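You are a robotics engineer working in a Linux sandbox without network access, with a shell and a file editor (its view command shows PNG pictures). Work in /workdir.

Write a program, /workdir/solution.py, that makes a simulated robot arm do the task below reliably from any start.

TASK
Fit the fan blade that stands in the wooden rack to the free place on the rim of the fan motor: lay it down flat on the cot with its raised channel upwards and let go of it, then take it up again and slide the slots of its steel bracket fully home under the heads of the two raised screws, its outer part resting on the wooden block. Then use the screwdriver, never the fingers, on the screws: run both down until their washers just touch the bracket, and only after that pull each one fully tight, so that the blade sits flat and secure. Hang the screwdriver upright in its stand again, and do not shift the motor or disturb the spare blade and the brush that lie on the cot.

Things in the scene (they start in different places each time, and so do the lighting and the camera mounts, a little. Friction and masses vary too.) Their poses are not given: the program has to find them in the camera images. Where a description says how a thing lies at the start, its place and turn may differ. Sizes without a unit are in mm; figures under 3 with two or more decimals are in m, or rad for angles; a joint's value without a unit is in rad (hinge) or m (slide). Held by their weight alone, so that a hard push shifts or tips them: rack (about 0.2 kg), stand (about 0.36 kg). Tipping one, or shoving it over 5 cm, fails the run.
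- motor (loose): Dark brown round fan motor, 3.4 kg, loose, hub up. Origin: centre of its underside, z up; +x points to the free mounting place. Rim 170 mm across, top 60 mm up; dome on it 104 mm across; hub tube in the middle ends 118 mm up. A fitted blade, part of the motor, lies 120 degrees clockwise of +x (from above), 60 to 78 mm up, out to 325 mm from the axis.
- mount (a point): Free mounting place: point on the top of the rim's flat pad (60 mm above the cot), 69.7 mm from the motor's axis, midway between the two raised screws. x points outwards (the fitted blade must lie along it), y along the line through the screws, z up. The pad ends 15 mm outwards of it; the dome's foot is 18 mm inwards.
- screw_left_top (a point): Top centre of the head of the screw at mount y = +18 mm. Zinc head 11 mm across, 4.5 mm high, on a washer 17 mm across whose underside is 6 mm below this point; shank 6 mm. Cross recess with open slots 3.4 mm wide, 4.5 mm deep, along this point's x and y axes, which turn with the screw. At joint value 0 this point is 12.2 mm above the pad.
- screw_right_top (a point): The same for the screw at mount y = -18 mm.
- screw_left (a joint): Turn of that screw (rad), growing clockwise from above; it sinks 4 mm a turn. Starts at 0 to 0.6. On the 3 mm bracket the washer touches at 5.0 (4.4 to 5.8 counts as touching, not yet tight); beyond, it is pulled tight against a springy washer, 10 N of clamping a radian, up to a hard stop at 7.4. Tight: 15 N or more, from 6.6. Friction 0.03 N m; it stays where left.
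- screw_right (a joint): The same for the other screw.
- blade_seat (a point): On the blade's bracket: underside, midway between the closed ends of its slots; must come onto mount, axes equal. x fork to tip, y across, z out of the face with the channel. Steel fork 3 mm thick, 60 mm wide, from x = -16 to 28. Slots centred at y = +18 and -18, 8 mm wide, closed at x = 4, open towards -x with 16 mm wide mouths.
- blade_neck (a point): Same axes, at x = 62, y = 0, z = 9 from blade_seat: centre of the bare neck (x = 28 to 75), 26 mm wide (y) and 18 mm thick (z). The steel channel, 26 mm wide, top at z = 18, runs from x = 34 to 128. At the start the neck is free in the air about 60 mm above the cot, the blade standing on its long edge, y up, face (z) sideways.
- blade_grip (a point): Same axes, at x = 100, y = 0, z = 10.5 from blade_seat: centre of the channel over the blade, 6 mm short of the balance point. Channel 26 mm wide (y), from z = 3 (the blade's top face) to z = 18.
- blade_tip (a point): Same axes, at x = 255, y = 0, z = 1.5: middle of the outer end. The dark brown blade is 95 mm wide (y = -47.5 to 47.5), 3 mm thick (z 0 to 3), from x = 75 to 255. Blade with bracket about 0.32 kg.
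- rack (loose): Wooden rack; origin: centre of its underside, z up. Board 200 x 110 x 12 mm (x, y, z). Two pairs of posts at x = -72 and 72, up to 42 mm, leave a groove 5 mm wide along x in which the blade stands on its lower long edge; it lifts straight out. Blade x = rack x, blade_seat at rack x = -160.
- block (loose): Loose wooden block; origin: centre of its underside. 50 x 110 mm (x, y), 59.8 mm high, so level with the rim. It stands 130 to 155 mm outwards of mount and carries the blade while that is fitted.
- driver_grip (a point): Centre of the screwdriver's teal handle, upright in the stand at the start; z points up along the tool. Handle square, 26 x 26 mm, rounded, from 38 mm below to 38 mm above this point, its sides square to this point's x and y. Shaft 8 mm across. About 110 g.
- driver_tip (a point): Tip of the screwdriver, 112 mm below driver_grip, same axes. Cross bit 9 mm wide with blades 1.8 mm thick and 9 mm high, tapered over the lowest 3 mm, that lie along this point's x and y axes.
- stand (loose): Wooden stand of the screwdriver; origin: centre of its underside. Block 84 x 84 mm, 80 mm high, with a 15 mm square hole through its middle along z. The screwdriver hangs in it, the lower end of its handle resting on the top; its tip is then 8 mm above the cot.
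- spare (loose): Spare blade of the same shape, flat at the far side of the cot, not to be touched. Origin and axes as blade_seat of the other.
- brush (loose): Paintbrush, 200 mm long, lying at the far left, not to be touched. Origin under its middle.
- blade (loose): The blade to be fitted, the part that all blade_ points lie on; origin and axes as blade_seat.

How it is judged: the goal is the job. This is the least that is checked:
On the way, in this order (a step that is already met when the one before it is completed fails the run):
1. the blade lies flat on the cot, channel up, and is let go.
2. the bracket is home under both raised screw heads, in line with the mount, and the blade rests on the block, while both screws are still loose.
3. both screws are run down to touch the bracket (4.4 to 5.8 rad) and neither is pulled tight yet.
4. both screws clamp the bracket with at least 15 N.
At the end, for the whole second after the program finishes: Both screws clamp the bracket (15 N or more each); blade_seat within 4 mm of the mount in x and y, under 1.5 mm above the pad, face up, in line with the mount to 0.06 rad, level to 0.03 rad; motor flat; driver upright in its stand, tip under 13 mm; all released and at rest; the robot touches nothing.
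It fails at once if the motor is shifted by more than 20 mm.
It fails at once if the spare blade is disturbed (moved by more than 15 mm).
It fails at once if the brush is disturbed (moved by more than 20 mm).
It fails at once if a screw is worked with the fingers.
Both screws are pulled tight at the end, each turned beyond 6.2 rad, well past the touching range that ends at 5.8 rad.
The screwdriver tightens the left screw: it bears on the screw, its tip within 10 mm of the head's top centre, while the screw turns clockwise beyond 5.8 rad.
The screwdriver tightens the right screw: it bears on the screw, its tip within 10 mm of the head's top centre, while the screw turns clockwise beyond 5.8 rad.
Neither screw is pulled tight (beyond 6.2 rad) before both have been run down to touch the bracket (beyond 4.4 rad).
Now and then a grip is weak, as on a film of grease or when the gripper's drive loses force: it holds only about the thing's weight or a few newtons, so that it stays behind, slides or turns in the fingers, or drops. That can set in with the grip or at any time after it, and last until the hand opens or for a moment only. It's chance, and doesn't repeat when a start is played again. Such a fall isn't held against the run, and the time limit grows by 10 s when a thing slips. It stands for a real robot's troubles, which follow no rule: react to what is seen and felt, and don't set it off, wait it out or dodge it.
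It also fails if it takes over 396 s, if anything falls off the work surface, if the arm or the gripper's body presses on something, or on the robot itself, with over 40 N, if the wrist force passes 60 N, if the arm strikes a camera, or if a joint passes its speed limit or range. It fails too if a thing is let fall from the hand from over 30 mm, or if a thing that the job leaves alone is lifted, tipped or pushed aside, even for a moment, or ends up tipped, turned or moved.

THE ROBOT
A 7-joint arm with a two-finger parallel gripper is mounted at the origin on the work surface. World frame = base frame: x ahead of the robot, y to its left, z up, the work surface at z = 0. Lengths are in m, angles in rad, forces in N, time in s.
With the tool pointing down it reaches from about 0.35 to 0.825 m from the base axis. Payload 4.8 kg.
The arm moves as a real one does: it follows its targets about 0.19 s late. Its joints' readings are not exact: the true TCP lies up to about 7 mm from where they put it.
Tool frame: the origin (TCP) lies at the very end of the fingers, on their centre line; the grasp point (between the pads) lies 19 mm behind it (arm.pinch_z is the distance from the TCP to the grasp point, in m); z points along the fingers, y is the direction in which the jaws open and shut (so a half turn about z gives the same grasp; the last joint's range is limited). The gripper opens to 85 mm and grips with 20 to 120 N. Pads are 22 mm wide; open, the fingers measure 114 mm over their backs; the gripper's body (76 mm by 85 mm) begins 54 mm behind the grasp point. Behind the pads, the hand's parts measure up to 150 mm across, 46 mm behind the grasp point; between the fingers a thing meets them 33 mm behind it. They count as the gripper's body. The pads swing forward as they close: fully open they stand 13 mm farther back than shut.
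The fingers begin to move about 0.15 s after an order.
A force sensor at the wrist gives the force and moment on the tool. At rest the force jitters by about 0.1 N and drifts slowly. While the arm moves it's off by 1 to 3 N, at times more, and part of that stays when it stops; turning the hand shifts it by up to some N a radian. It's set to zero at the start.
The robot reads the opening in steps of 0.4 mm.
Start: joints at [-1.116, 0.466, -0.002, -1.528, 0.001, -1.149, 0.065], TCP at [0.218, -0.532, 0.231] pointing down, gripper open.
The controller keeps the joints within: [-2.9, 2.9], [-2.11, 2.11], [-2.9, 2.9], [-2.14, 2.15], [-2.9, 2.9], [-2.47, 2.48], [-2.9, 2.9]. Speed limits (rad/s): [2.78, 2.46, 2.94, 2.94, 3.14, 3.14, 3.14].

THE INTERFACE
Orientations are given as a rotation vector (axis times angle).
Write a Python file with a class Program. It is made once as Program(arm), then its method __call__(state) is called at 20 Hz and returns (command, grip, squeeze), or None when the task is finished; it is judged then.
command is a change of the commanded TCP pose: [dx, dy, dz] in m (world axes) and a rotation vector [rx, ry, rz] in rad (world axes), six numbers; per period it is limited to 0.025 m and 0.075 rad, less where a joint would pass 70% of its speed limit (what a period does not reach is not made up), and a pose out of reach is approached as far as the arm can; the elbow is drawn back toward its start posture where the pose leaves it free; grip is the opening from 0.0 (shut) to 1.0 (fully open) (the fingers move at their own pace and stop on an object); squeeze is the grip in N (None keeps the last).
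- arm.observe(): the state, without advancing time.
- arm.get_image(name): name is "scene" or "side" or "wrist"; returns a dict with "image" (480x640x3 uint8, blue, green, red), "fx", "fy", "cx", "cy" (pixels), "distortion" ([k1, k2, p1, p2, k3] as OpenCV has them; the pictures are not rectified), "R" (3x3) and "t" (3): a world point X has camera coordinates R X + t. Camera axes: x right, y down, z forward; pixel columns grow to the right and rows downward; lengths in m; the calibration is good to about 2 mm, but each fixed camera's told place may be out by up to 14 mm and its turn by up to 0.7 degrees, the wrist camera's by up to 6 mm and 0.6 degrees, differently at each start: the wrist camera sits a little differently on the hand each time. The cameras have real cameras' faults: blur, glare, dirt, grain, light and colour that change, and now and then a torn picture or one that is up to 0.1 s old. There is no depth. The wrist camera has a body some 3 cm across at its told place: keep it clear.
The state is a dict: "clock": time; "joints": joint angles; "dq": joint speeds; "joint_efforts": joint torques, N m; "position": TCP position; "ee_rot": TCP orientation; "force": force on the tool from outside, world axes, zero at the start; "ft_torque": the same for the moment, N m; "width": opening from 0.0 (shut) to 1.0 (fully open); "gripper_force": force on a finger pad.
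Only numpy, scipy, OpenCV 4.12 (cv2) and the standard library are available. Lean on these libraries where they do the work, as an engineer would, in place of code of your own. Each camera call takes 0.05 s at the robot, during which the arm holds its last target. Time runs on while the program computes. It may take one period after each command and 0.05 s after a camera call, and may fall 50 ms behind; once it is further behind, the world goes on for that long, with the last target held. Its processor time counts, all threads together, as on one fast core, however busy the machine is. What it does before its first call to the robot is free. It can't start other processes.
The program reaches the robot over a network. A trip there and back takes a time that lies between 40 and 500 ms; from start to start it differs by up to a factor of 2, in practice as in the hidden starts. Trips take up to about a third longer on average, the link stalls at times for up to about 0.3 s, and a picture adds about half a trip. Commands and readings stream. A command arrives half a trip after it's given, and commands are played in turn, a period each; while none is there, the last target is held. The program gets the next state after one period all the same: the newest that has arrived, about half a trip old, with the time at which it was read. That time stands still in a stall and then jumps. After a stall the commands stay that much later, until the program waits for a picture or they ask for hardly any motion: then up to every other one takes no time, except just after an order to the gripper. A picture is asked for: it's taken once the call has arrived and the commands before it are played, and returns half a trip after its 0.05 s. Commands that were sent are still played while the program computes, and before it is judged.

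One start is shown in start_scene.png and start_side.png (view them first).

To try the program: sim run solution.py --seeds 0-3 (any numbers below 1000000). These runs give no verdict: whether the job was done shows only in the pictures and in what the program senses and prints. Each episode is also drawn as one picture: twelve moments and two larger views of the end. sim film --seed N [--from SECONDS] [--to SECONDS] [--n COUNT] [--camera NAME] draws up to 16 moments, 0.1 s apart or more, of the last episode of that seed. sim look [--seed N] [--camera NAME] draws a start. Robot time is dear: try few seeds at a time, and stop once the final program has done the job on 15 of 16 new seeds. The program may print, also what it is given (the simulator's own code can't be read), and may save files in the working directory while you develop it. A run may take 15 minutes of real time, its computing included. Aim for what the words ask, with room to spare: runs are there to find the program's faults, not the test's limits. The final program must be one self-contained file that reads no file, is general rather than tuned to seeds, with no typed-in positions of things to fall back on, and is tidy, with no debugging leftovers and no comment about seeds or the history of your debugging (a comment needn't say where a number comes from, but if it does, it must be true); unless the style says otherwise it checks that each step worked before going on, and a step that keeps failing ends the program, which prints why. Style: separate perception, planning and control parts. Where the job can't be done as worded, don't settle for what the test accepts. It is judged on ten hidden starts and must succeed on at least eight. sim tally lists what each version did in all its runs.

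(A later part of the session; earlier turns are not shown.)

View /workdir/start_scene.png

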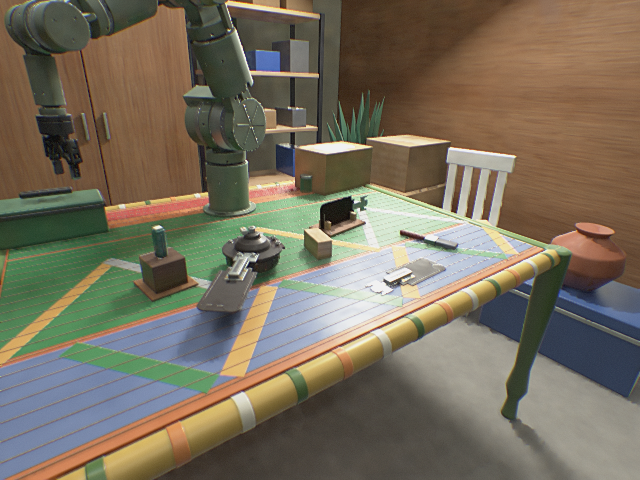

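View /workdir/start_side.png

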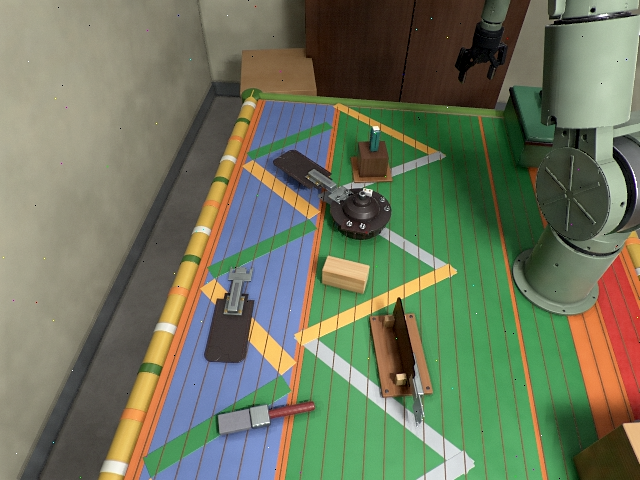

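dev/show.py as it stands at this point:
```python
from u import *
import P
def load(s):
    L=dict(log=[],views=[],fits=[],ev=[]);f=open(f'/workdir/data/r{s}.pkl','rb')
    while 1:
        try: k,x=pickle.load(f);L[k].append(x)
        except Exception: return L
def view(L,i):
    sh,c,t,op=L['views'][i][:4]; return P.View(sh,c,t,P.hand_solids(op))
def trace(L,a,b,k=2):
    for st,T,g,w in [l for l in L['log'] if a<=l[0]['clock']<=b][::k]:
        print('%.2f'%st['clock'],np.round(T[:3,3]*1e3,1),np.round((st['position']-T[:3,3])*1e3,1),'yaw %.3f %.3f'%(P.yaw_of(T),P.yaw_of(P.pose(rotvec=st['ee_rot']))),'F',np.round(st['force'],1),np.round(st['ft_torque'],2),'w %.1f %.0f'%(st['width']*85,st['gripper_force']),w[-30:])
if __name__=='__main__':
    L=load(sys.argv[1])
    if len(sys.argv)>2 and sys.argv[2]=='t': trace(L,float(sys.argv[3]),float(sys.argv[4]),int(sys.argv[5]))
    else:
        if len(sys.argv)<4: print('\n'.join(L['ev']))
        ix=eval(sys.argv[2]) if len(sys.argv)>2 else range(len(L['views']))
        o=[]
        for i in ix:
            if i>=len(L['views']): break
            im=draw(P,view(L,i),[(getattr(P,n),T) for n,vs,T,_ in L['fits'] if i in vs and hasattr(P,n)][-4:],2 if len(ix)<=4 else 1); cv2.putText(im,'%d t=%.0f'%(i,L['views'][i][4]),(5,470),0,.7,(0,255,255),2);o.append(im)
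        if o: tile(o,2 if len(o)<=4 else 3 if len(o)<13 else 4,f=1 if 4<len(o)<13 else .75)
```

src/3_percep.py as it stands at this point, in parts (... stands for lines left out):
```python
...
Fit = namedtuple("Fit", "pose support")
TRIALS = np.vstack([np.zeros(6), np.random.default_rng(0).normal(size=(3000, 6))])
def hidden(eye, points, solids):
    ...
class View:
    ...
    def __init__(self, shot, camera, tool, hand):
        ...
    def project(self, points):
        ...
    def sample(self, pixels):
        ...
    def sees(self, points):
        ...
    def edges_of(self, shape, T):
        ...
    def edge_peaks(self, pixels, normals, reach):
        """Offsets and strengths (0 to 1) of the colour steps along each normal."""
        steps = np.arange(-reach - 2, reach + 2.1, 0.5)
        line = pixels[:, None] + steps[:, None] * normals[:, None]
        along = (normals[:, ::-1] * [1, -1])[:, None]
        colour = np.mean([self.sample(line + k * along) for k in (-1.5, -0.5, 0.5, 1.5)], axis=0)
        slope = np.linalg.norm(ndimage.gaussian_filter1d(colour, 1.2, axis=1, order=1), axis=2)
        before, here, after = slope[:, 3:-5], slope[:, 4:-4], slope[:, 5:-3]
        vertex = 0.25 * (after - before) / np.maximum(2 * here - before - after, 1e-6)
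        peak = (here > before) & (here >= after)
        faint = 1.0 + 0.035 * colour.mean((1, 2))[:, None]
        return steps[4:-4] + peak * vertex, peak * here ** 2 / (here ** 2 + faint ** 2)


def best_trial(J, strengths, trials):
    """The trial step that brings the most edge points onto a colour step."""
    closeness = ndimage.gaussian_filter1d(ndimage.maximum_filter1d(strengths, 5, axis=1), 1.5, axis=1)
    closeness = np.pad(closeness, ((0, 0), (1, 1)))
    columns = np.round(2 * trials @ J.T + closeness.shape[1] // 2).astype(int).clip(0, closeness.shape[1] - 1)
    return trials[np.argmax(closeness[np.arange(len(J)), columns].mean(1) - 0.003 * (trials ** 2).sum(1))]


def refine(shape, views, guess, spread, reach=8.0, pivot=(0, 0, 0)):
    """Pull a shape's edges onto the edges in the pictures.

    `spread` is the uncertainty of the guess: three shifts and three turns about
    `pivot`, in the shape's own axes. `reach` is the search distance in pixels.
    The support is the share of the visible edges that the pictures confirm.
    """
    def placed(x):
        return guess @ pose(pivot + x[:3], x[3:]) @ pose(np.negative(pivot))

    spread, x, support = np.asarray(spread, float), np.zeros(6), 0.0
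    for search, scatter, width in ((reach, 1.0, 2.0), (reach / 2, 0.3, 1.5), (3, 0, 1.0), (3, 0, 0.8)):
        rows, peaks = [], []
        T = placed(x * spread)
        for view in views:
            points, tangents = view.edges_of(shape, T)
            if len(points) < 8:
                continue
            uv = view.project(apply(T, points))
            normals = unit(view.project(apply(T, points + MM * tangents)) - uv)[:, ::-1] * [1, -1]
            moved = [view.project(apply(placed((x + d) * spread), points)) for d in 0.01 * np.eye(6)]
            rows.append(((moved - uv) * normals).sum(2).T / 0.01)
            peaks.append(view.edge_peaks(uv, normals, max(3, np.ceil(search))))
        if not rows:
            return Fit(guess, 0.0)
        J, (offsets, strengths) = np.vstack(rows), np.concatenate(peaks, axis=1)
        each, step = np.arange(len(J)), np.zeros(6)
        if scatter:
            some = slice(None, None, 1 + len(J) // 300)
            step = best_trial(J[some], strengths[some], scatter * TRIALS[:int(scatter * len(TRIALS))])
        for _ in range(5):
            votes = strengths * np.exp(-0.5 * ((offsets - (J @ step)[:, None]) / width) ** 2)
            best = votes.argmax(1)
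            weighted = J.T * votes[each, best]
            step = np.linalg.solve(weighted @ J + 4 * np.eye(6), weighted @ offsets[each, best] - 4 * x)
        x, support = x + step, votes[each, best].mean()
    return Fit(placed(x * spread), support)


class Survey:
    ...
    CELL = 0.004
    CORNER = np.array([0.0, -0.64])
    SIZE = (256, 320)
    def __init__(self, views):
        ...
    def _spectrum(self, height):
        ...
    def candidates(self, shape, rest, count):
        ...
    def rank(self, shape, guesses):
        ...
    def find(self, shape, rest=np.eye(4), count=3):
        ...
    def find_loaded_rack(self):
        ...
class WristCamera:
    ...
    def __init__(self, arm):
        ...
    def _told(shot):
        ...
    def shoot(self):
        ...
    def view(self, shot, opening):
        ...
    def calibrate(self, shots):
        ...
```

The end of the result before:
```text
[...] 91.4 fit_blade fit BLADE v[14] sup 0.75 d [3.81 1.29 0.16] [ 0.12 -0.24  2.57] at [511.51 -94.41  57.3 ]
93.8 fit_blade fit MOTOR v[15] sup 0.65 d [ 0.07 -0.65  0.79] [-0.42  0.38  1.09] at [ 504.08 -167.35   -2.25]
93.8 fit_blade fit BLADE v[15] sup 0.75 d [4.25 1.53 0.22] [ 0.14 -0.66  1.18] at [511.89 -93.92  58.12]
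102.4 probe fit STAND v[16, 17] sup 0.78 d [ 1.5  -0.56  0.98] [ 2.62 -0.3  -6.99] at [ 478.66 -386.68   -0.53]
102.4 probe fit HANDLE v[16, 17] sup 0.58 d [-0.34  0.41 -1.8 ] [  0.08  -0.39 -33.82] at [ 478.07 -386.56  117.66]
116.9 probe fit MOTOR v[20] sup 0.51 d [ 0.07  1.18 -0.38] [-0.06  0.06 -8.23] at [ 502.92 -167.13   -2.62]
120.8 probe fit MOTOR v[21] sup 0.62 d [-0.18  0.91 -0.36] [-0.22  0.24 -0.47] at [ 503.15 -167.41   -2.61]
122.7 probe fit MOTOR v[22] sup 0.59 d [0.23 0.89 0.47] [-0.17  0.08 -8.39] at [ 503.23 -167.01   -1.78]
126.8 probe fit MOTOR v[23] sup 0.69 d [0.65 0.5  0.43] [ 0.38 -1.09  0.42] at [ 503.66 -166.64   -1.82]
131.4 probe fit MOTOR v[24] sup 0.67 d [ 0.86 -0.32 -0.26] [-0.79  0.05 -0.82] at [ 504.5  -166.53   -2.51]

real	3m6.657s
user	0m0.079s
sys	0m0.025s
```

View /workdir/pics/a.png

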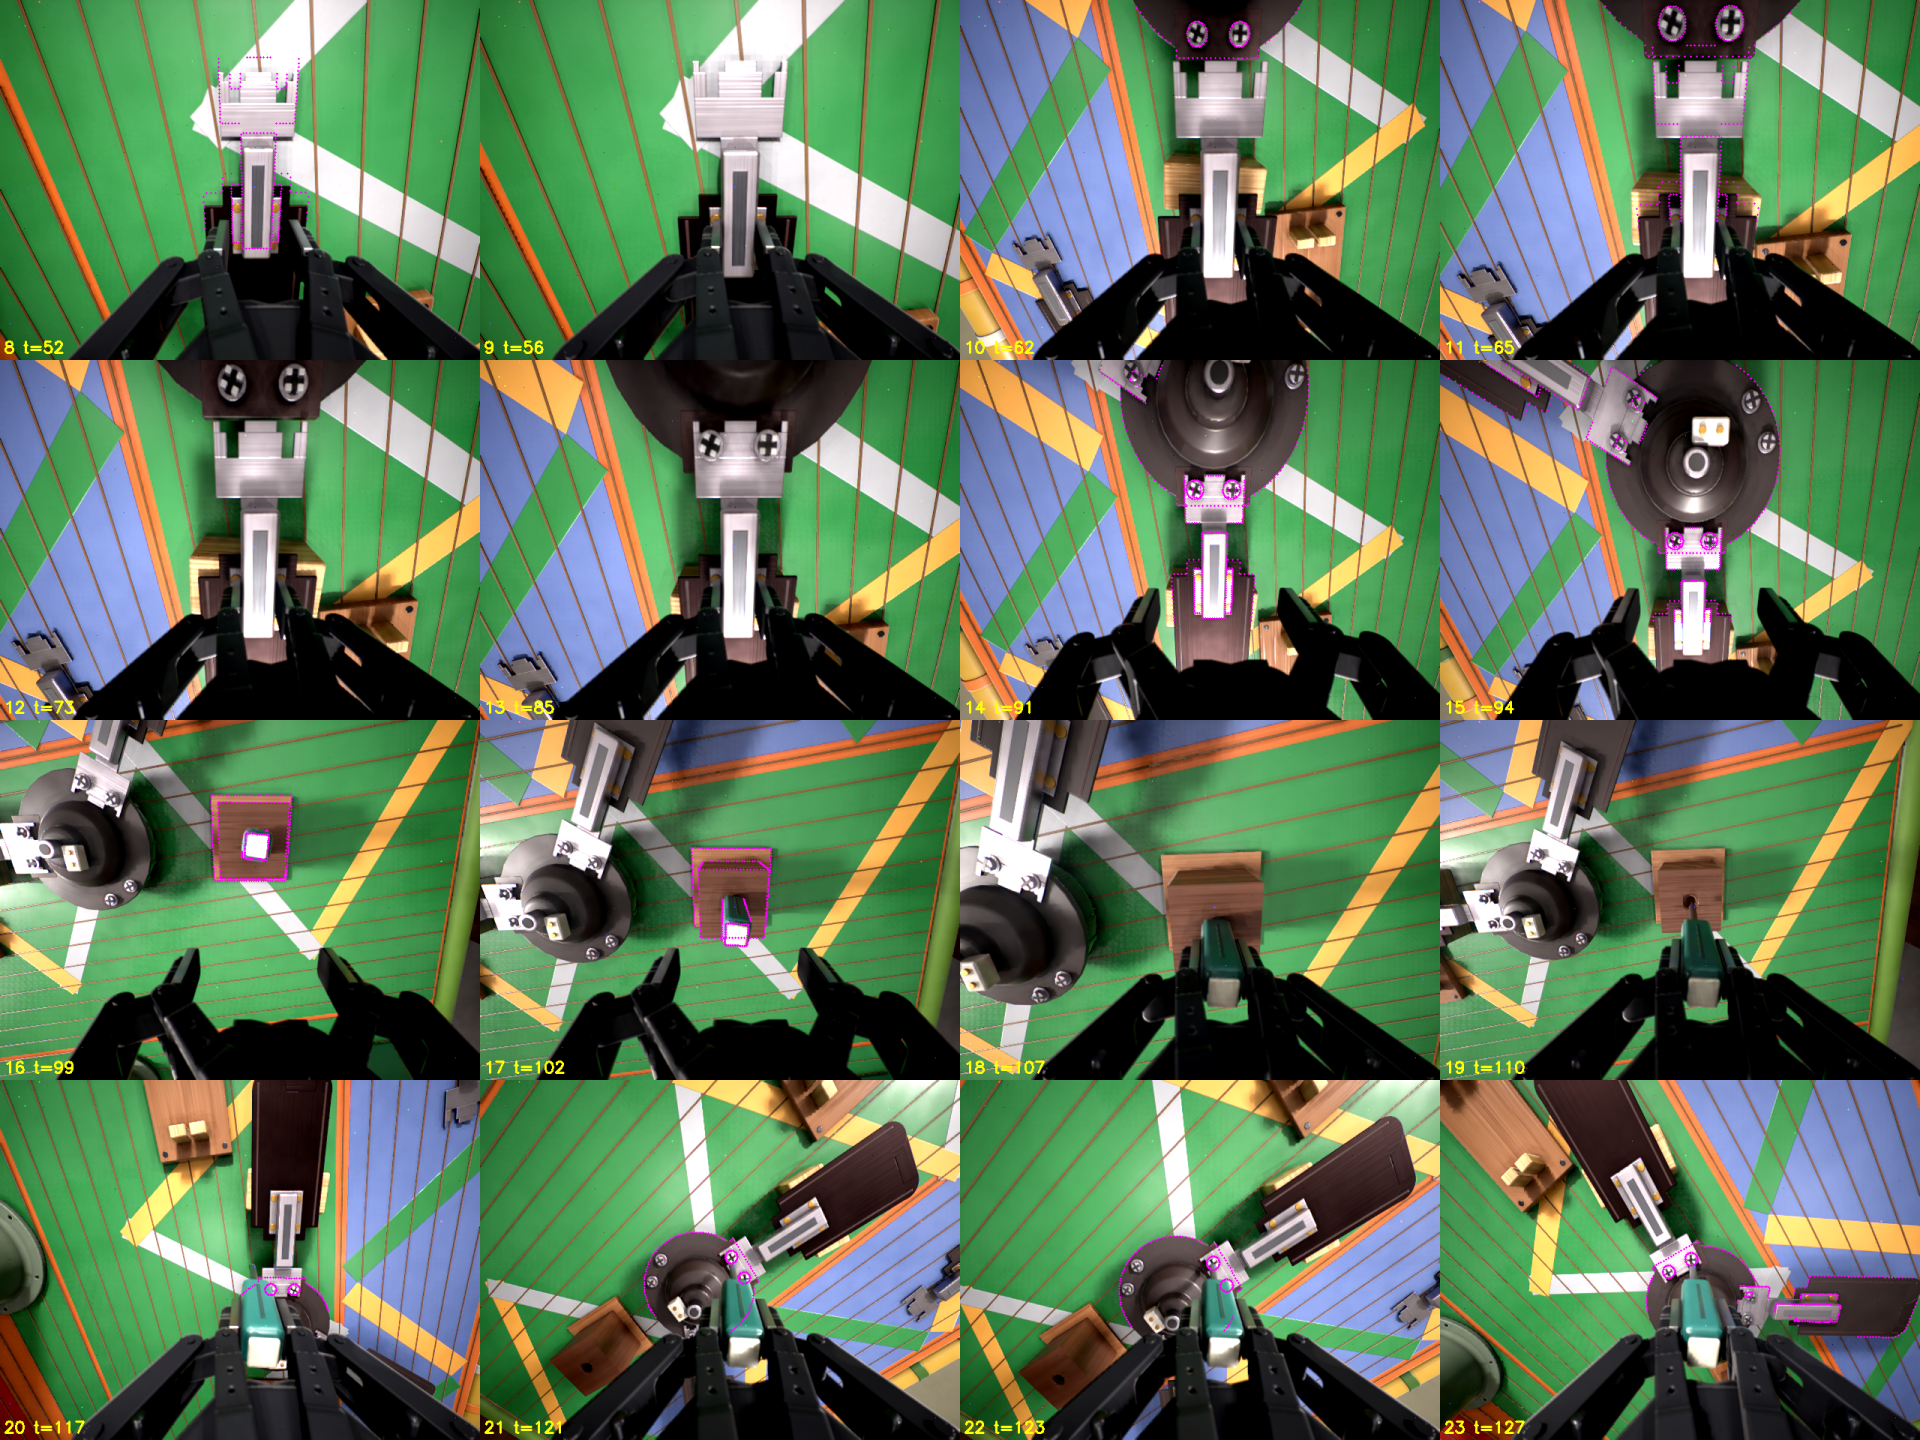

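```bash
cd /workdir; cp data/r3.pkl data/ra3.pkl; python3 - <<'E'
s=open('src/3_percep.py').read()
a=s.index("        steps = np.arange(-reach - 2");b=s.index('def refine(')
s=s[:a]+'''        steps = np.arange(-reach - 4, reach + 4.1, 0.5)
        line = pixels[:, None] + steps[:, None] * normals[:, None]
        along = (normals[:, ::-1] * [1, -1])[:, None]
        colour = np.mean([self.sample(line + k * along) for k in (-1.5, -0.5, 0.5, 1.5)], axis=0)
        sharp, broad = (blur * np.linalg.norm(ndimage.gaussian_filter1d(colour, blur, axis=1, order=1), axis=2)
                        for blur in (1.2, 3.5))
        before, here, after = sharp[:, 7:-9], sharp[:, 8:-8], sharp[:, 9:-7]
        peak = (here > before) & (here >= after)
        vertex = peak * 0.25 * (after - before) / np.maximum(2 * here - before - after, 1e-6)
        power = peak * here * broad[:, 8:-8]        # thin lines and grain fade at the broad scale
        faint = (1.2 + 0.035 * colour.mean((1, 2))) ** 2 + 0.12 * power.max(1)
        return steps[8:-8] + vertex, 1.12 * power / (power + faint[:, None])


def best_step(J, strengths, scatter):
    """The pose step that brings the most edge points onto a colour step, by trial."""
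    closeness = ndimage.gaussian_filter1d(ndimage.maximum_filter1d(strengths, 5, axis=1), 1.5, axis=1)
    closeness = np.pad(closeness, ((0, 0), (1, 1)))
    size = closeness.shape[1]

    def best_of(trials, count=1):
        columns = np.round(2 * trials @ J.T + size // 2).astype(int).clip(0, size - 1)
        scores = closeness[np.arange(len(J)), columns].mean(1) - 0.003 * (trials ** 2).sum(1)
        return trials[np.argsort(-scores)[:count]]

    def scanned(step):
        for axis in 2 * list(range(6)):
            trials = np.tile(step, (42, 1))
            trials[1:, axis] = scatter * np.linspace(-2.5, 2.5, 41)
            step, = best_of(trials)
        return step

    return best_of(np.array([scanned(step) for step in best_of(scatter * TRIALS, 3)]))[0]


'''+s[b:]
s=s.replace("best_trial(J[some], strengths[some], scatter * TRIALS[:int(scatter * len(TRIALS))])","best_step(J[some], strengths[some], scatter)").replace("(3000, 6)","(1500, 6)")
open('src/3_percep.py','w').write(s)
E
cat src/[1-9]*.py > dev/P.py; cd dev; python3 - <<'E'
from show import *
import time
L=load('a3')
for n,vs,T,s in L['fits']:
    if n in('BLADE','MOTOR') and vs[0]>5:
        t=time.time();f=P.refine(getattr(P,n),[view(L,i) for i in vs],T,[0.01, 0.01, 0.002, 0.003, 0.003, 0.05], 20, (0.1, 0, 0));print(n,vs,round(s,2),round(f.support,2),(P.inv(T)@f.pose)[:3,3]*1e3,time.time()-t)
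z=lambda i,x,y,w,f:cv2.resize(np.clip(view(L,i).image[y-w:y+w,x-w:x+w]*1.5,0,255).astype('u1'),None,fx=f,fy=f,interpolation=cv2.INTER_CUBIC)
tile([z(16,341,166,40,6),z(17,341,265,40,6),z(18,345,325,80,3),z(20,345,320,80,3),z(19,336,255,30,8),z(20,340,262,30,8),z(21,340,255,30,8),z(22,340,255,30,8),z(23,330,255,30,8),z(24,330,255,30,8),z(14,338,175,48,5),z(15,338,245,48,5)],4)
E
python3 show.py a3 t 70 89 6
```

View /workdir/pics/a.png

```text
BLADE [7] 0.56 0.69 [10.7125 -0.046   0.8047] 0.055063724517822266
BLADE [8] 0.54 0.72 [10.0789 -0.283   2.0109] 0.05849790573120117
MOTOR [10] 0.85 0.84 [-0.0539 -0.0921 -0.2311] 0.03357505798339844
MOTOR [11] 0.82 0.83 [ 0.0239 -0.0587  0.0724] 0.02100086212158203
BLADE [11] 0.56 0.76 [ 8.5285 -0.0613  1.2587] 0.04728341102600098
MOTOR [14] 0.65 0.63 [ 0.008   0.0046 -0.1104] 0.05544638633728027
BLADE [14] 0.75 0.71 [ 0.0007 -0.0146  0.6268] 0.04171037673950195
MOTOR [15] 0.65 0.64 [-0.0827 -0.0733  0.0686] 0.06792855262756348
BLADE [15] 0.75 0.72 [-0.4772 -0.0108  0.9675] 0.044379472732543945
MOTOR [20] 0.51 0.5 [0.4446 0.5923 0.0091] 0.027586698532104492
MOTOR [21] 0.62 0.56 [-0.3618  0.0502 -0.6512] 0.038299560546875
MOTOR [22] 0.59 0.58 [-0.0363  0.0433 -0.0165] 0.048165082931518555
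MOTOR [23] 0.69 0.68 [ 0.1096 -0.0855  0.3907] 0.0605626106262207
MOTOR [24] 0.67 0.66 [-0.0055 -0.0386 -0.0131] 0.05599260330200195
70.00 [526.8  29.4  66.2] [-0.4 -0.2  0.8] yaw -1.696 -1.696 F [ 0.3  0.  -3.1] [-0.03  0.   -0.  ] w 24.1 69 fit_blade/_t/touch/step
70.31 [526.8  29.4  65.9] [-0.4 -0.2  0.7] yaw -1.696 -1.696 F [ 0.4 -0.3 -3. ] [-0.03 -0.01 -0.01] w 24.1 69 fit_blade/_t/touch/step
70.60 [526.8  29.4  65.6] [-0.4 -0.2  0.8] yaw -1.696 -1.697 F [ 0.3 -0.2 -3.3] [-0.03  0.01  0.01] w 24.1 69 fit_blade/_t/touch/step
70.89 [526.8  29.4  65.3] [-0.4 -0.2  0.8] yaw -1.696 -1.696 F [ 0.  -0.1 -3.2] [-0.04  0.01  0.02] w 24.1 69 fit_blade/_t/touch/step
71.20 [526.8  29.4  65. ] [-0.4 -0.2  0.8] yaw -1.696 -1.696 F [ 0.2  0.1 -3.1] [-0.04 -0.    0.01] w 24.1 69 fit_blade/_t/touch/step
71.48 [526.8  29.4  64.7] [-0.4 -0.2  0.7] yaw -1.696 -1.696 F [ 0.2 -0.2 -3. ] [-0.04  0.02 -0.01] w 24.1 69 fit_blade/_t/touch/step
71.79 [526.8  29.4  64.4] [-0.4 -0.2  0.6] yaw -1.696 -1.697 F [ 0.2 -0.2 -1.7] [0.05 0.11 0.  ] w 24.1 69 fit_blade/_t/touch/step
72.09 [526.8  29.4  64.9] [-0.3 -0.3 -0.1] yaw -1.696 -1.696 F [-0.8 -0.3  1.7] [0.06 0.3  0.01] w 24.1 69 fit_blade/move/step
72.41 [526.8  29.4  66.1] [-0.3 -0.3 -1.3] yaw -1.696 -1.696 F [-5.   0.7 18.3] [0.35 1.17 0.02] w 24.1 71 it_blade/move/settle/wait/step
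72.71 [526.8  29.4  66.1] [-0.1 -0.1 -0.8] yaw -1.696 -1.697 F [-0.1 -0.1 -3.1] [-0.05  0.02  0.01] w 24.1 69 it_blade/move/settle/wait/step
73.01 [526.8  29.4  66.1] [ 0.6 -0.1  0.1] yaw -1.696 -1.696 F [ 0.1 -0.3 -3.1] [-0.03  0.02  0.  ] w 24.1 69 it_blade/move/settle/wait/step
73.73 [526.7  28.6  66.1] [0.  0.6 0. ] yaw -1.696 -1.696 F [ 0.  -0.2 -3.2] [-0.04  0.   -0.  ] w 24.1 69 fit_blade/_t/touch/step
74.05 [526.6  27.7  66.1] [-0.7  1.3 -0. ] yaw -1.696 -1.697 F [-0.2 -0.4 -3.4] [-0.04  0.02  0.  ] w 24.1 69 fit_blade/_t/touch/step
74.36 [526.5  26.9  66.1] [-0.4  1.4  0.2] yaw -1.696 -1.698 F [ 0.3  0.1 -2.9] [-0.03  0.    0.  ] w 24.1 69 fit_blade/_t/touch/step
74.66 [526.4  26.   66.1] [-0.2  1.2  0.2] yaw -1.696 -1.697 F [ 0.3 -0.3 -3.2] [-0.02  0.01  0.  ] w 24.1 69 fit_blade/_t/touch/step
74.94 [526.3  25.1  66.1] [0.  1.6 0.1] yaw -1.696 -1.696 F [ 0.1 -0.2 -3.1] [-0.03  0.01 -0.01] w 24.1 69 fit_blade/_t/touch/step
75.25 [526.2  24.2  66.1] [-1.   1.3 -0.3] yaw -1.696 -1.697 F [ 0.2 -0.3 -3.4] [-0.04 -0.   -0.01] w 24.1 69 fit_blade/_t/touch/step
75.53 [526.1  23.3  66.1] [-0.5  1.2  0.4] yaw -1.696 -1.697 F [ 0.2  0.  -3.3] [-0.02 -0.01 -0.  ] w 24.1 69 fit_blade/_t/touch/step
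75.82 [526.   22.4  66.1] [-0.3  1.7  0.3] yaw -1.696 -1.696 F [ 0.2 -0.1 -3.2] [-0.03  0.   -0.  ] w 24.1 69 fit_blade/_t/touch/step
76.17 [525.8  21.5  66.1] [-1.   1.3 -0.2] yaw -1.696 -1.696 F [ 0.6  0.  -3.1] [-0.01 -0.04 -0.01] w 24.1 69 fit_blade/_t/touch/step
76.45 [525.7  20.6  66.1] [-0.6  1.2 -0.2] yaw -1.696 -1.697 F [ 0.2  0.2 -3.4] [-0.04 -0.01  0.01] w 24.1 69 fit_blade/_t/touch/step
76.77 [525.6  19.7  66.1] [0.3 1.2 0.4] yaw -1.696 -1.697 F [ 0.4 -0.2 -3. ] [-0.05 -0.    0.01] w 24.1 69 fit_blade/_t/touch/step
77.04 [525.5  18.8  66.1] [0.5 1.7 0.5] yaw -1.696 -1.696 F [ 0.  -0.1 -3.2] [-0.04  0.    0.01] w 24.1 69 fit_blade/_t/touch/step
77.36 [525.4  17.9  66.1] [-0.5  1.4 -0. ] yaw -1.696 -1.696 F [ 0.4 -0.1 -3.5] [-0.04  0.01  0.  ] w 24.1 69 fit_blade/_t/touch/step
77.67 [525.3  17.   66.1] [-0.4  1.3 -0. ] yaw -1.696 -1.696 F [ 0.3 -0.2 -3.5] [-0.03  0.    0.  ] w 24.1 69 fit_blade/_t/touch/step
77.97 [525.2  16.1  66.1] [-0.2  1.3 -0. ] yaw -1.696 -1.696 F [ 0.1 -0.4 -3.5] [-0.04 -0.01 -0.01] w 24.1 69 fit_blade/_t/touch/step
78.26 [525.1  15.2  66.1] [0.4 1.4 0.1] yaw -1.696 -1.697 F [ 0.6 -0.1 -3.5] [-0.03 -0.05  0.  ] w 24.1 69 fit_blade/_t/touch/step
78.57 [525.   14.3  66.1] [-0.4  1.2  0.2] yaw -1.696 -1.697 F [ 0.1 -0.3 -3.4] [-0.02  0.01 -0.  ] w 24.1 69 fit_blade/_t/touch/step
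78.86 [524.8  13.5  66.1] [-0.2  1.3  0.2] yaw -1.696 -1.697 F [-0.1 -0.3 -3.3] [-0.03  0.01  0.  ] w 24.1 69 fit_blade/_t/touch/step
79.16 [524.7  12.6  66.1] [-0.1  1.3  0.2] yaw -1.696 -1.697 F [-0.3 -0.2 -3.3] [-0.02  0.01  0.01] w 24.1 69 fit_blade/_t/touch/step
79.46 [524.6  11.7  66.1] [0.1 1.3 0.2] yaw -1.696 -1.697 F [-0.3  0.1 -3.3] [-0.04  0.01  0.  ] w 24.1 69 fit_blade/_t/touch/step
79.74 [524.5  10.8  66.1] [-0.9  1.3 -0.2] yaw -1.696 -1.697 F [ 0.1 -0.2 -3.1] [-0.04  0.03 -0.  ] w 24.1 69 fit_blade/_t/touch/step
80.07 [524.4   9.9  66.1] [-0.4  1.2 -0.3] yaw -1.696 -1.697 F [ 0.2 -0.1 -3.3] [-0.03  0.01  0.  ] w 24.1 69 fit_blade/_t/touch/step
80.37 [524.3   9.   66.1] [0.1 1.  0.4] yaw -1.696 -1.696 F [-0.  -0.2 -3.4] [-0.03  0.    0.01] w 24.1 69 fit_blade/_t/touch/step
80.67 [524.2   8.1  66.1] [0.3 1.  0.4] yaw -1.696 -1.696 F [ 0.  -0.1 -3.3] [-0.04  0.01 -0.  ] w 24.1 69 fit_blade/_t/touch/step
80.97 [524.1   7.2  66.1] [0.4 1.  0.4] yaw -1.696 -1.696 F [-0.1 -0.2 -3.3] [-0.04  0.    0.  ] w 24.1 69 fit_blade/_t/touch/step
81.27 [524.    6.3  66.1] [-0.7  1.  -0. ] yaw -1.696 -1.696 F [-0.5 -0.4 -3.2] [-0.03  0.02 -0.01] w 24.1 69 fit_blade/_t/touch/step
81.56 [523.8   5.4  66.1] [-0.6  1.  -0. ] yaw -1.696 -1.695 F [ 0.  -0.2 -3.1] [-0.05  0.01 -0.01] w 24.1 69 fit_blade/_t/touch/step
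81.87 [523.7   4.5  66.1] [-0.4  1.  -0. ] yaw -1.696 -1.695 F [-0.1 -0.1 -3.4] [-0.03  0.01  0.01] w 24.1 69 fit_blade/_t/touch/step
82.15 [523.6   3.6  66.1] [ 0.1  1.1 -0. ] yaw -1.696 -1.695 F [-0.2 -0.2 -3.3] [-0.03  0.01 -0.  ] w 24.1 69 fit_blade/_t/touch/step
82.45 [523.5   2.7  66.1] [ 0.1  1.5 -0.1] yaw -1.696 -1.696 F [-0.1 -0.3 -3.2] [-0.03  0.02  0.01] w 24.1 69 fit_blade/_t/touch/step
82.73 [523.4   1.8  66.1] [0.4 1.7 0.5] yaw -1.696 -1.696 F [-0.3 -0.2 -3. ] [-0.03 -0.   -0.01] w 24.1 69 fit_blade/_t/touch/step
83.07 [523.3   1.   66.1] [-0.5  1.5  0.1] yaw -1.696 -1.696 F [-0.   0.3 -3.2] [-0.02  0.    0.  ] w 24.1 69 fit_blade/_t/touch/step
83.34 [523.2   0.1  66.1] [-0.4  1.7  0.1] yaw -1.696 -1.696 F [ 0.1 -0.  -3.4] [-0.03  0.    0.  ] w 24.1 69 fit_blade/_t/touch/step
83.62 [523.1  -0.8  66.1] [-0.2  1.8  0.1] yaw -1.696 -1.696 F [-0.1 -0.1 -3.4] [-0.03  0.02  0.  ] w 24.1 69 fit_blade/_t/touch/step
83.89 [523.   -1.4  66.1] [-0.2  1.5  0.1] yaw -1.696 -1.696 F [ 0.1 -0.2 -3.5] [-0.03  0.01 -0.  ] w 24.1 69 fit_blade/_t/touch/step
84.22 [523.   -1.4  66.1] [0.3 0.6 0.1] yaw -1.696 -1.696 F [ 0.3  0.1 -3. ] [-0.04 -0.   -0.  ] w 24.1 69 fit_blade/_t/touch/step
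84.55 [523.   -1.4  66.1] [0.2 0.3 0.1] yaw -1.696 -1.696 F [ 0.1  0.1 -3.2] [-0.02  0.    0.  ] w 24.1 69 fit_blade/settle/wait/step
84.83 [523.   -1.4  66.1] [-0.8  0.2 -0.3] yaw -1.696 -1.696 F [ 0.7  0.  -3. ] [-0.03 -0.1   0.05] w 24.1 69 fit_blade/settle/wait/step
85.17 [523.   -1.4  66.1] [-0.9 -0.4 -0.2] yaw -1.696 -1.696 F [ 0.8  0.2 -3.2] [-0.02 -0.17  0.08] w 24.1 69 fit_blade/settle/wait/step
85.88 [523.   -1.4  65.8] [-0.9 -0.1 -0. ] yaw -1.696 -1.697 F [ 1.8 -0.7 -3.1] [-0.14 -0.32  0.16] w 24.1 69 fit_blade/_t/touch/step
86.19 [523.   -1.4  65.5] [-0.9 -0.2  0.3] yaw -1.696 -1.697 F [ 1.6 -0.5 -2.9] [-0.15 -0.31  0.15] w 24.1 69 fit_blade/_t/touch/step
86.42 [523.   -1.4  65.2] [-0.9 -0.1  0.6] yaw -1.696 -1.697 F [ 1.7 -0.6 -3. ] [-0.14 -0.31  0.16] w 24.1 69 fit_blade/_t/touch/step
86.78 [523.   -1.4  64.9] [-0.9 -0.1  0.9] yaw -1.696 -1.697 F [ 1.7 -0.6 -3. ] [-0.13 -0.31  0.16] w 24.1 69 fit_blade/_t/touch/step
87.05 [523.   -1.4  64.6] [-0.9 -0.1  1.2] yaw -1.696 -1.697 F [ 1.5 -0.7 -3. ] [-0.15 -0.3   0.16] w 24.1 69 fit_blade/_t/touch/step
87.39 [523.   -1.4  64.3] [-0.3 -0.1  1.5] yaw -1.696 -1.697 F [ 0.3 -0.2 -3.1] [-0.03  0.01  0.02] w 24.1 69 fit_blade/_t/touch/step
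87.67 [523.   -1.4  64. ] [-0.  -0.1  1.8] yaw -1.696 -1.697 F [-0.1 -0.1 -3.1] [-0.03  0.01  0.01] w 24.1 69 fit_blade/_t/touch/step
87.99 [523.   -1.4  64.8] [-0.2 -0.2 -0. ] yaw -1.696 -1.697 F [-0.8  3.  30. ] [ 0.68  0.44 -0.03] w 24.1 73 /open/_await_fingers/wait/step
88.28 [523.   -1.4  64.8] [-0.3 -0.2 -0. ] yaw -1.696 -1.697 F [-1.   2.9 30.2] [ 0.7   0.43 -0.03] w 24.1 73 /open/_await_fingers/wait/step
88.57 [523.   -1.4  64.8] [-0.4 -0.2 -0.2] yaw -1.696 -1.697 F [ 0.1 -0.2 -0.1] [-0.  0. -0.] w 43.8 0 /open/_await_fingers/wait/step
88.90 [523.   -1.4  66. ] [-0.4 -0.2 -1.4] yaw -1.696 -1.697 F [ 0.2 -0.3 -0.1] [ 0.01  0.   -0.  ] w 43.8 0 fit_blade/rise_to/move/step
```

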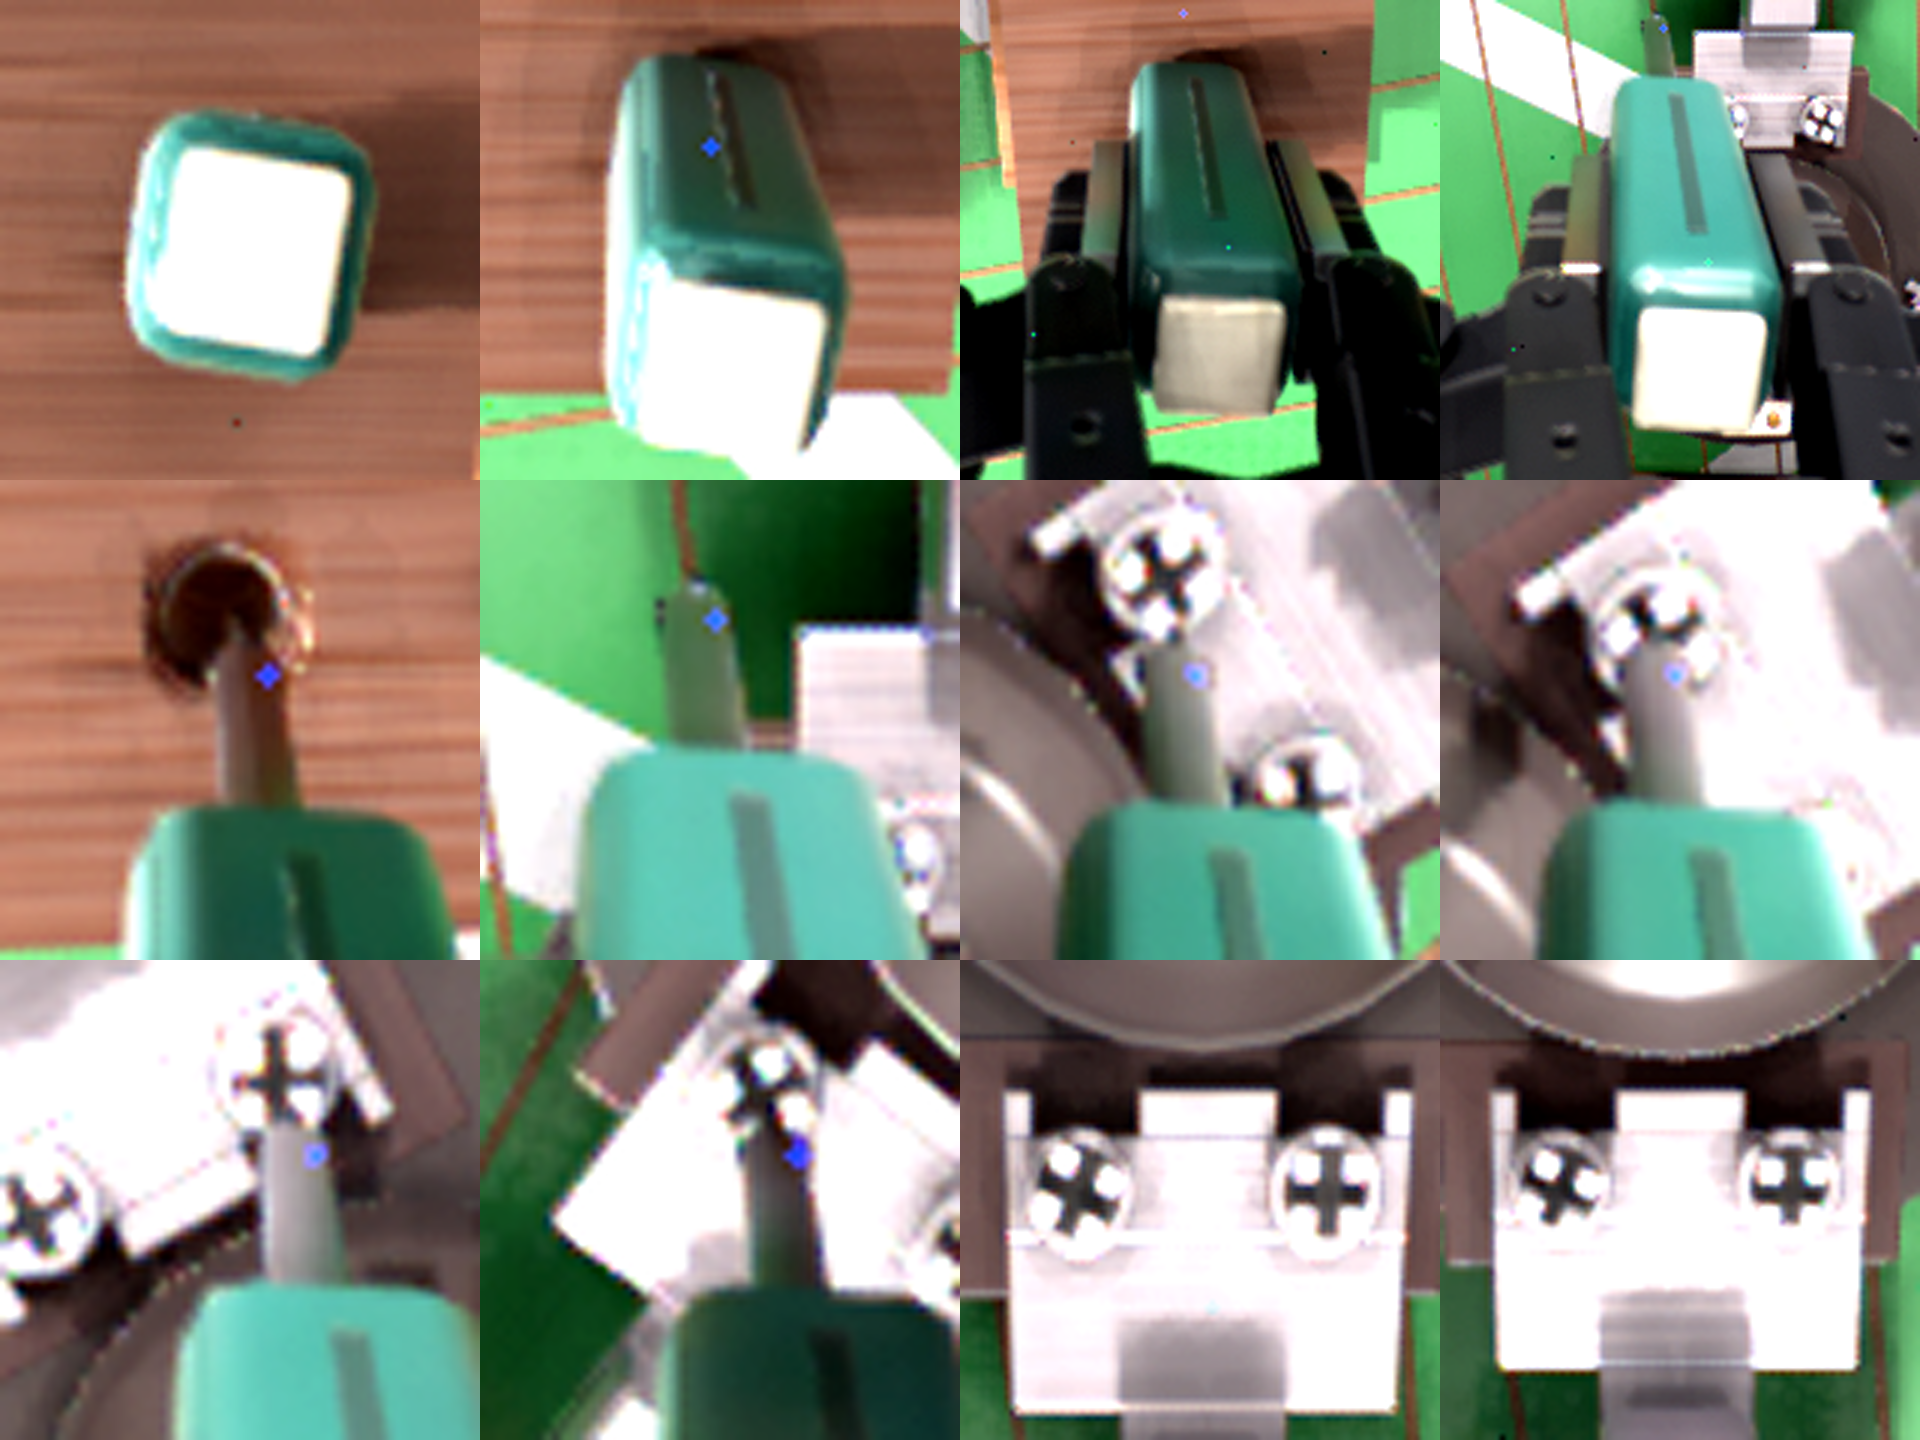

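```bash
cd /workdir/dev; cat > t3.py <<'E'
from show import *
from scipy import ndimage
np.set_printoptions(precision=2)
L=load('a3');V={i:view(L,i) for i in range(10,25)}
st=[T for n,_,T,_ in L['fits'] if n=='STAND'][-1]
def H(r,c,cz):
    s=P.Shape(1.).rectangle(-c,c,-c,c,cz);a=13-r;b=38-r
    for x,y in((a,a),(a,-a),(-a,-a),(-a,a)):
        s.spacing=3;s.rod((x,y,-b),(x,y,b),r);s.spacing=1
        for z in(b,-b): s.rod((x,y,z),(y,-x,z),r)
    return s.solid(-13,13,-a,a,-b,b).solid(-a,a,-13,13,-b,b).solid(-a,a,-a,a,-38,38)
for r in (3,4,5,6):
  for c,cz in ((9,39),(9,40.5),(9,42),(8.5,40.5)):
    h=H(r,c,cz)
    f=P.refine(h,[V[16],V[17]],st@P.shift(z=.118)@P.turn(P.EZ,-.15),[.002,.002,.002,.001,.001,.1],8)
    o=[]
    for i in (18,19,20,23):
        g=P.refine(h,[V[i]],V[i].tool@P.pointing_down((0,0,-.006),0),[.002,.0005,.002,.003,.03,.01],8); d=P.inv(V[i].tool)@g.pose
        o.append('%.2f x%.1f z%.1f tip%s'%(g.support,d[0,3]*1e3,d[2,3]*1e3,P.apply(d,(0,0,-.112))[:2]*1e3))
    print(r,c,cz,'%.2f'%f.support,(P.inv(st)@f.pose)[:3,3]*1e3,(P.inv(V[18].tool)@f.pose)[:3,3]*1e3,' | '.join(o))
print(P.rotvec_of(V[18].tool@P.inv(P.pointing_down((0,0,0),P.yaw_of(V[18].tool))))*1e3)
v=V[20];ray=(P.inv(v.tool)@v.camera); d=ray[:3,:3]@np.r_[(np.array([310+218/8-.5,232+98/8-.5])-v.centre)/v.focal,1]
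for z in (.107,.110): print(z,(ray[:3,3]+d*(z-ray[2,3])/d[2])*1e3)
# screws
mo=[T for n,vs,T,_ in L['fits'] if n=='MOTOR' and vs==[14]][0]@P.MOUNT_ON_MOTOR
g=np.arange(-12,12.01,.1);X,Y=np.meshgrid(g,-g)
o=[]
for i in (10,11,13,14,15,21,23):
  m=([T for n,vs,T,_ in L['fits'] if n=='MOTOR' and vs==[i]]+[mo@P.inv(P.MOUNT_ON_MOTOR)])[0]@P.MOUNT_ON_MOTOR
  for y in (18,-18):
    im=np.clip(V[i].sample(V[i].project(P.apply(m,np.dstack([X,Y+y,0*X+7.6])*1e-3))),0,255).astype('u1');cv2.circle(im,(120,120),85,(0,0,255));cv2.circle(im,(120,120),2,(0,0,255))
    e=P.origin(P.inv(m)@V[i].camera)-[0,y*1e-3,0];cv2.line(im,(120,120),(int(120-45*e[0]/e[2]),int(120+45*e[1]/e[2])),(0,255,0));o.append(im)
tile(o,6)
E
python3 t3.py
```

View /workdir/pics/a.png

```text
3 9 39 0.62 [  0.22  -0.08 119.68] [ 1.08  0.26 -7.82] 0.86 x-0.7 z-5.7 tip[-0.89 -0.32] | 0.85 x-0.8 z-5.5 tip[-0.96 -0.34] | 0.72 x-0.2 z-6.4 tip[-0.59  0.09] | 0.87 x-0.6 z-5.5 tip[-0.71 -0.25]
3 9 40.5 0.62 [  0.26  -0.14 117.78] [ 1.13  0.31 -5.92] 0.86 x-0.7 z-5.7 tip[-0.89 -0.32] | 0.85 x-0.8 z-5.5 tip[-0.96 -0.34] | 0.72 x-0.2 z-6.4 tip[-0.59  0.09] | 0.87 x-0.6 z-5.5 tip[-0.71 -0.25]
3 9 42 0.65 [  0.29  -0.05 116.37] [ 1.16  0.22 -4.51] 0.86 x-0.7 z-5.7 tip[-0.89 -0.32] | 0.85 x-0.8 z-5.5 tip[-0.96 -0.34] | 0.72 x-0.2 z-6.4 tip[-0.59  0.09] | 0.87 x-0.6 z-5.5 tip[-0.71 -0.25]
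3 8.5 40.5 0.56 [  0.19  -0.46 116.78] [ 1.08  0.63 -4.92] 0.86 x-0.7 z-5.7 tip[-0.89 -0.32] | 0.85 x-0.8 z-5.5 tip[-0.96 -0.34] | 0.72 x-0.2 z-6.4 tip[-0.59  0.09] | 0.87 x-0.6 z-5.5 tip[-0.71 -0.25]
4 9 39 0.70 [  0.21  -0.   119.44] [ 1.07  0.18 -7.58] 0.90 x-0.2 z-5.9 tip[-0.34 -0.3 ] | 0.90 x-0.4 z-5.7 tip[-0.43 -0.31] | 0.78 x-0.0 z-6.3 tip[0.01 0.06] | 0.92 x-0.2 z-5.8 tip[-0.17 -0.22]
4 9 40.5 0.70 [  0.22   0.05 117.67] [ 1.09  0.13 -5.81] 0.90 x-0.2 z-5.9 tip[-0.34 -0.3 ] | 0.90 x-0.4 z-5.7 tip[-0.43 -0.31] | 0.78 x-0.0 z-6.3 tip[0.01 0.06] | 0.92 x-0.2 z-5.8 tip[-0.17 -0.22]
4 9 42 0.73 [  0.26   0.03 116.71] [ 1.13  0.14 -4.85] 0.90 x-0.2 z-5.9 tip[-0.34 -0.3 ] | 0.90 x-0.4 z-5.7 tip[-0.43 -0.31] | 0.78 x-0.0 z-6.3 tip[0.01 0.06] | 0.92 x-0.2 z-5.8 tip[-0.17 -0.22]
4 8.5 40.5 0.62 [  0.17   0.04 116.89] [ 1.04  0.14 -5.03] 0.90 x-0.2 z-5.9 tip[-0.34 -0.3 ] | 0.90 x-0.4 z-5.7 tip[-0.43 -0.31] | 0.78 x-0.0 z-6.3 tip[0.01 0.06] | 0.92 x-0.2 z-5.8 tip[-0.17 -0.22]
5 9 39 0.76 [  0.33   0.18 119.52] [ 1.18 -0.   -7.66] 0.90 x0.2 z-6.1 tip[ 0.23 -0.26] | 0.91 x0.1 z-6.0 tip[ 0.14 -0.27] | 0.79 x0.1 z-5.9 tip[ 0.39 -0.04] | 0.93 x0.2 z-5.9 tip[ 0.38 -0.2 ]
5 9 40.5 0.79 [  0.35   0.15 118.23] [ 1.21  0.02 -6.37] 0.90 x0.2 z-6.1 tip[ 0.23 -0.26] | 0.91 x0.1 z-6.0 tip[ 0.14 -0.27] | 0.79 x0.1 z-5.9 tip[ 0.39 -0.04] | 0.93 x0.2 z-5.9 tip[ 0.38 -0.2 ]
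5 9 42 0.79 [  0.38   0.14 117.32] [ 1.24  0.03 -5.46] 0.90 x0.2 z-6.1 tip[ 0.23 -0.26] | 0.91 x0.1 z-6.0 tip[ 0.14 -0.27] | 0.79 x0.1 z-5.9 tip[ 0.39 -0.04] | 0.93 x0.2 z-5.9 tip[ 0.38 -0.2 ]
5 8.5 40.5 0.69 [  0.4    0.18 118.04] [ 1.26 -0.01 -6.18] 0.90 x0.2 z-6.1 tip[ 0.23 -0.26] | 0.91 x0.1 z-6.0 tip[ 0.14 -0.27] | 0.79 x0.1 z-5.9 tip[ 0.39 -0.04] | 0.93 x0.2 z-5.9 tip[ 0.38 -0.2 ]
6 9 39 0.80 [  0.38   0.16 119.57] [ 1.23  0.01 -7.71] 0.88 x0.5 z-6.2 tip[ 0.75 -0.22] | 0.91 x0.4 z-6.1 tip[ 0.65 -0.24] | 0.83 x0.4 z-5.7 tip[ 0.63 -0.1 ] | 0.91 x0.6 z-6.1 tip[ 0.91 -0.16]
6 9 40.5 0.82 [  0.39   0.15 118.57] [ 1.25  0.02 -6.72] 0.88 x0.5 z-6.2 tip[ 0.75 -0.22] | 0.91 x0.4 z-6.1 tip[ 0.65 -0.24] | 0.83 x0.4 z-5.7 tip[ 0.63 -0.1 ] | 0.91 x0.6 z-6.1 tip[ 0.91 -0.16]
6 9 42 0.78 [  0.41   0.14 117.58] [ 1.27  0.03 -5.72] 0.88 x0.5 z-6.2 tip[ 0.75 -0.22] | 0.91 x0.4 z-6.1 tip[ 0.65 -0.24] | 0.83 x0.4 z-5.7 tip[ 0.63 -0.1 ] | 0.91 x0.6 z-6.1 tip[ 0.91 -0.16]
6 8.5 40.5 0.70 [  0.47   0.19 118.91] [ 1.33 -0.02 -7.05] 0.88 x0.5 z-6.2 tip[ 0.75 -0.22] | 0.91 x0.4 z-6.1 tip[ 0.65 -0.24] | 0.83 x0.4 z-5.7 tip[ 0.63 -0.1 ] | 0.91 x0.6 z-6.1 tip[ 0.91 -0.16]
[-0.57  1.67  0.  ]
0.107 [  2.43   0.6  107.  ]
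0.11 [  1.47   0.74 110.  ]
```

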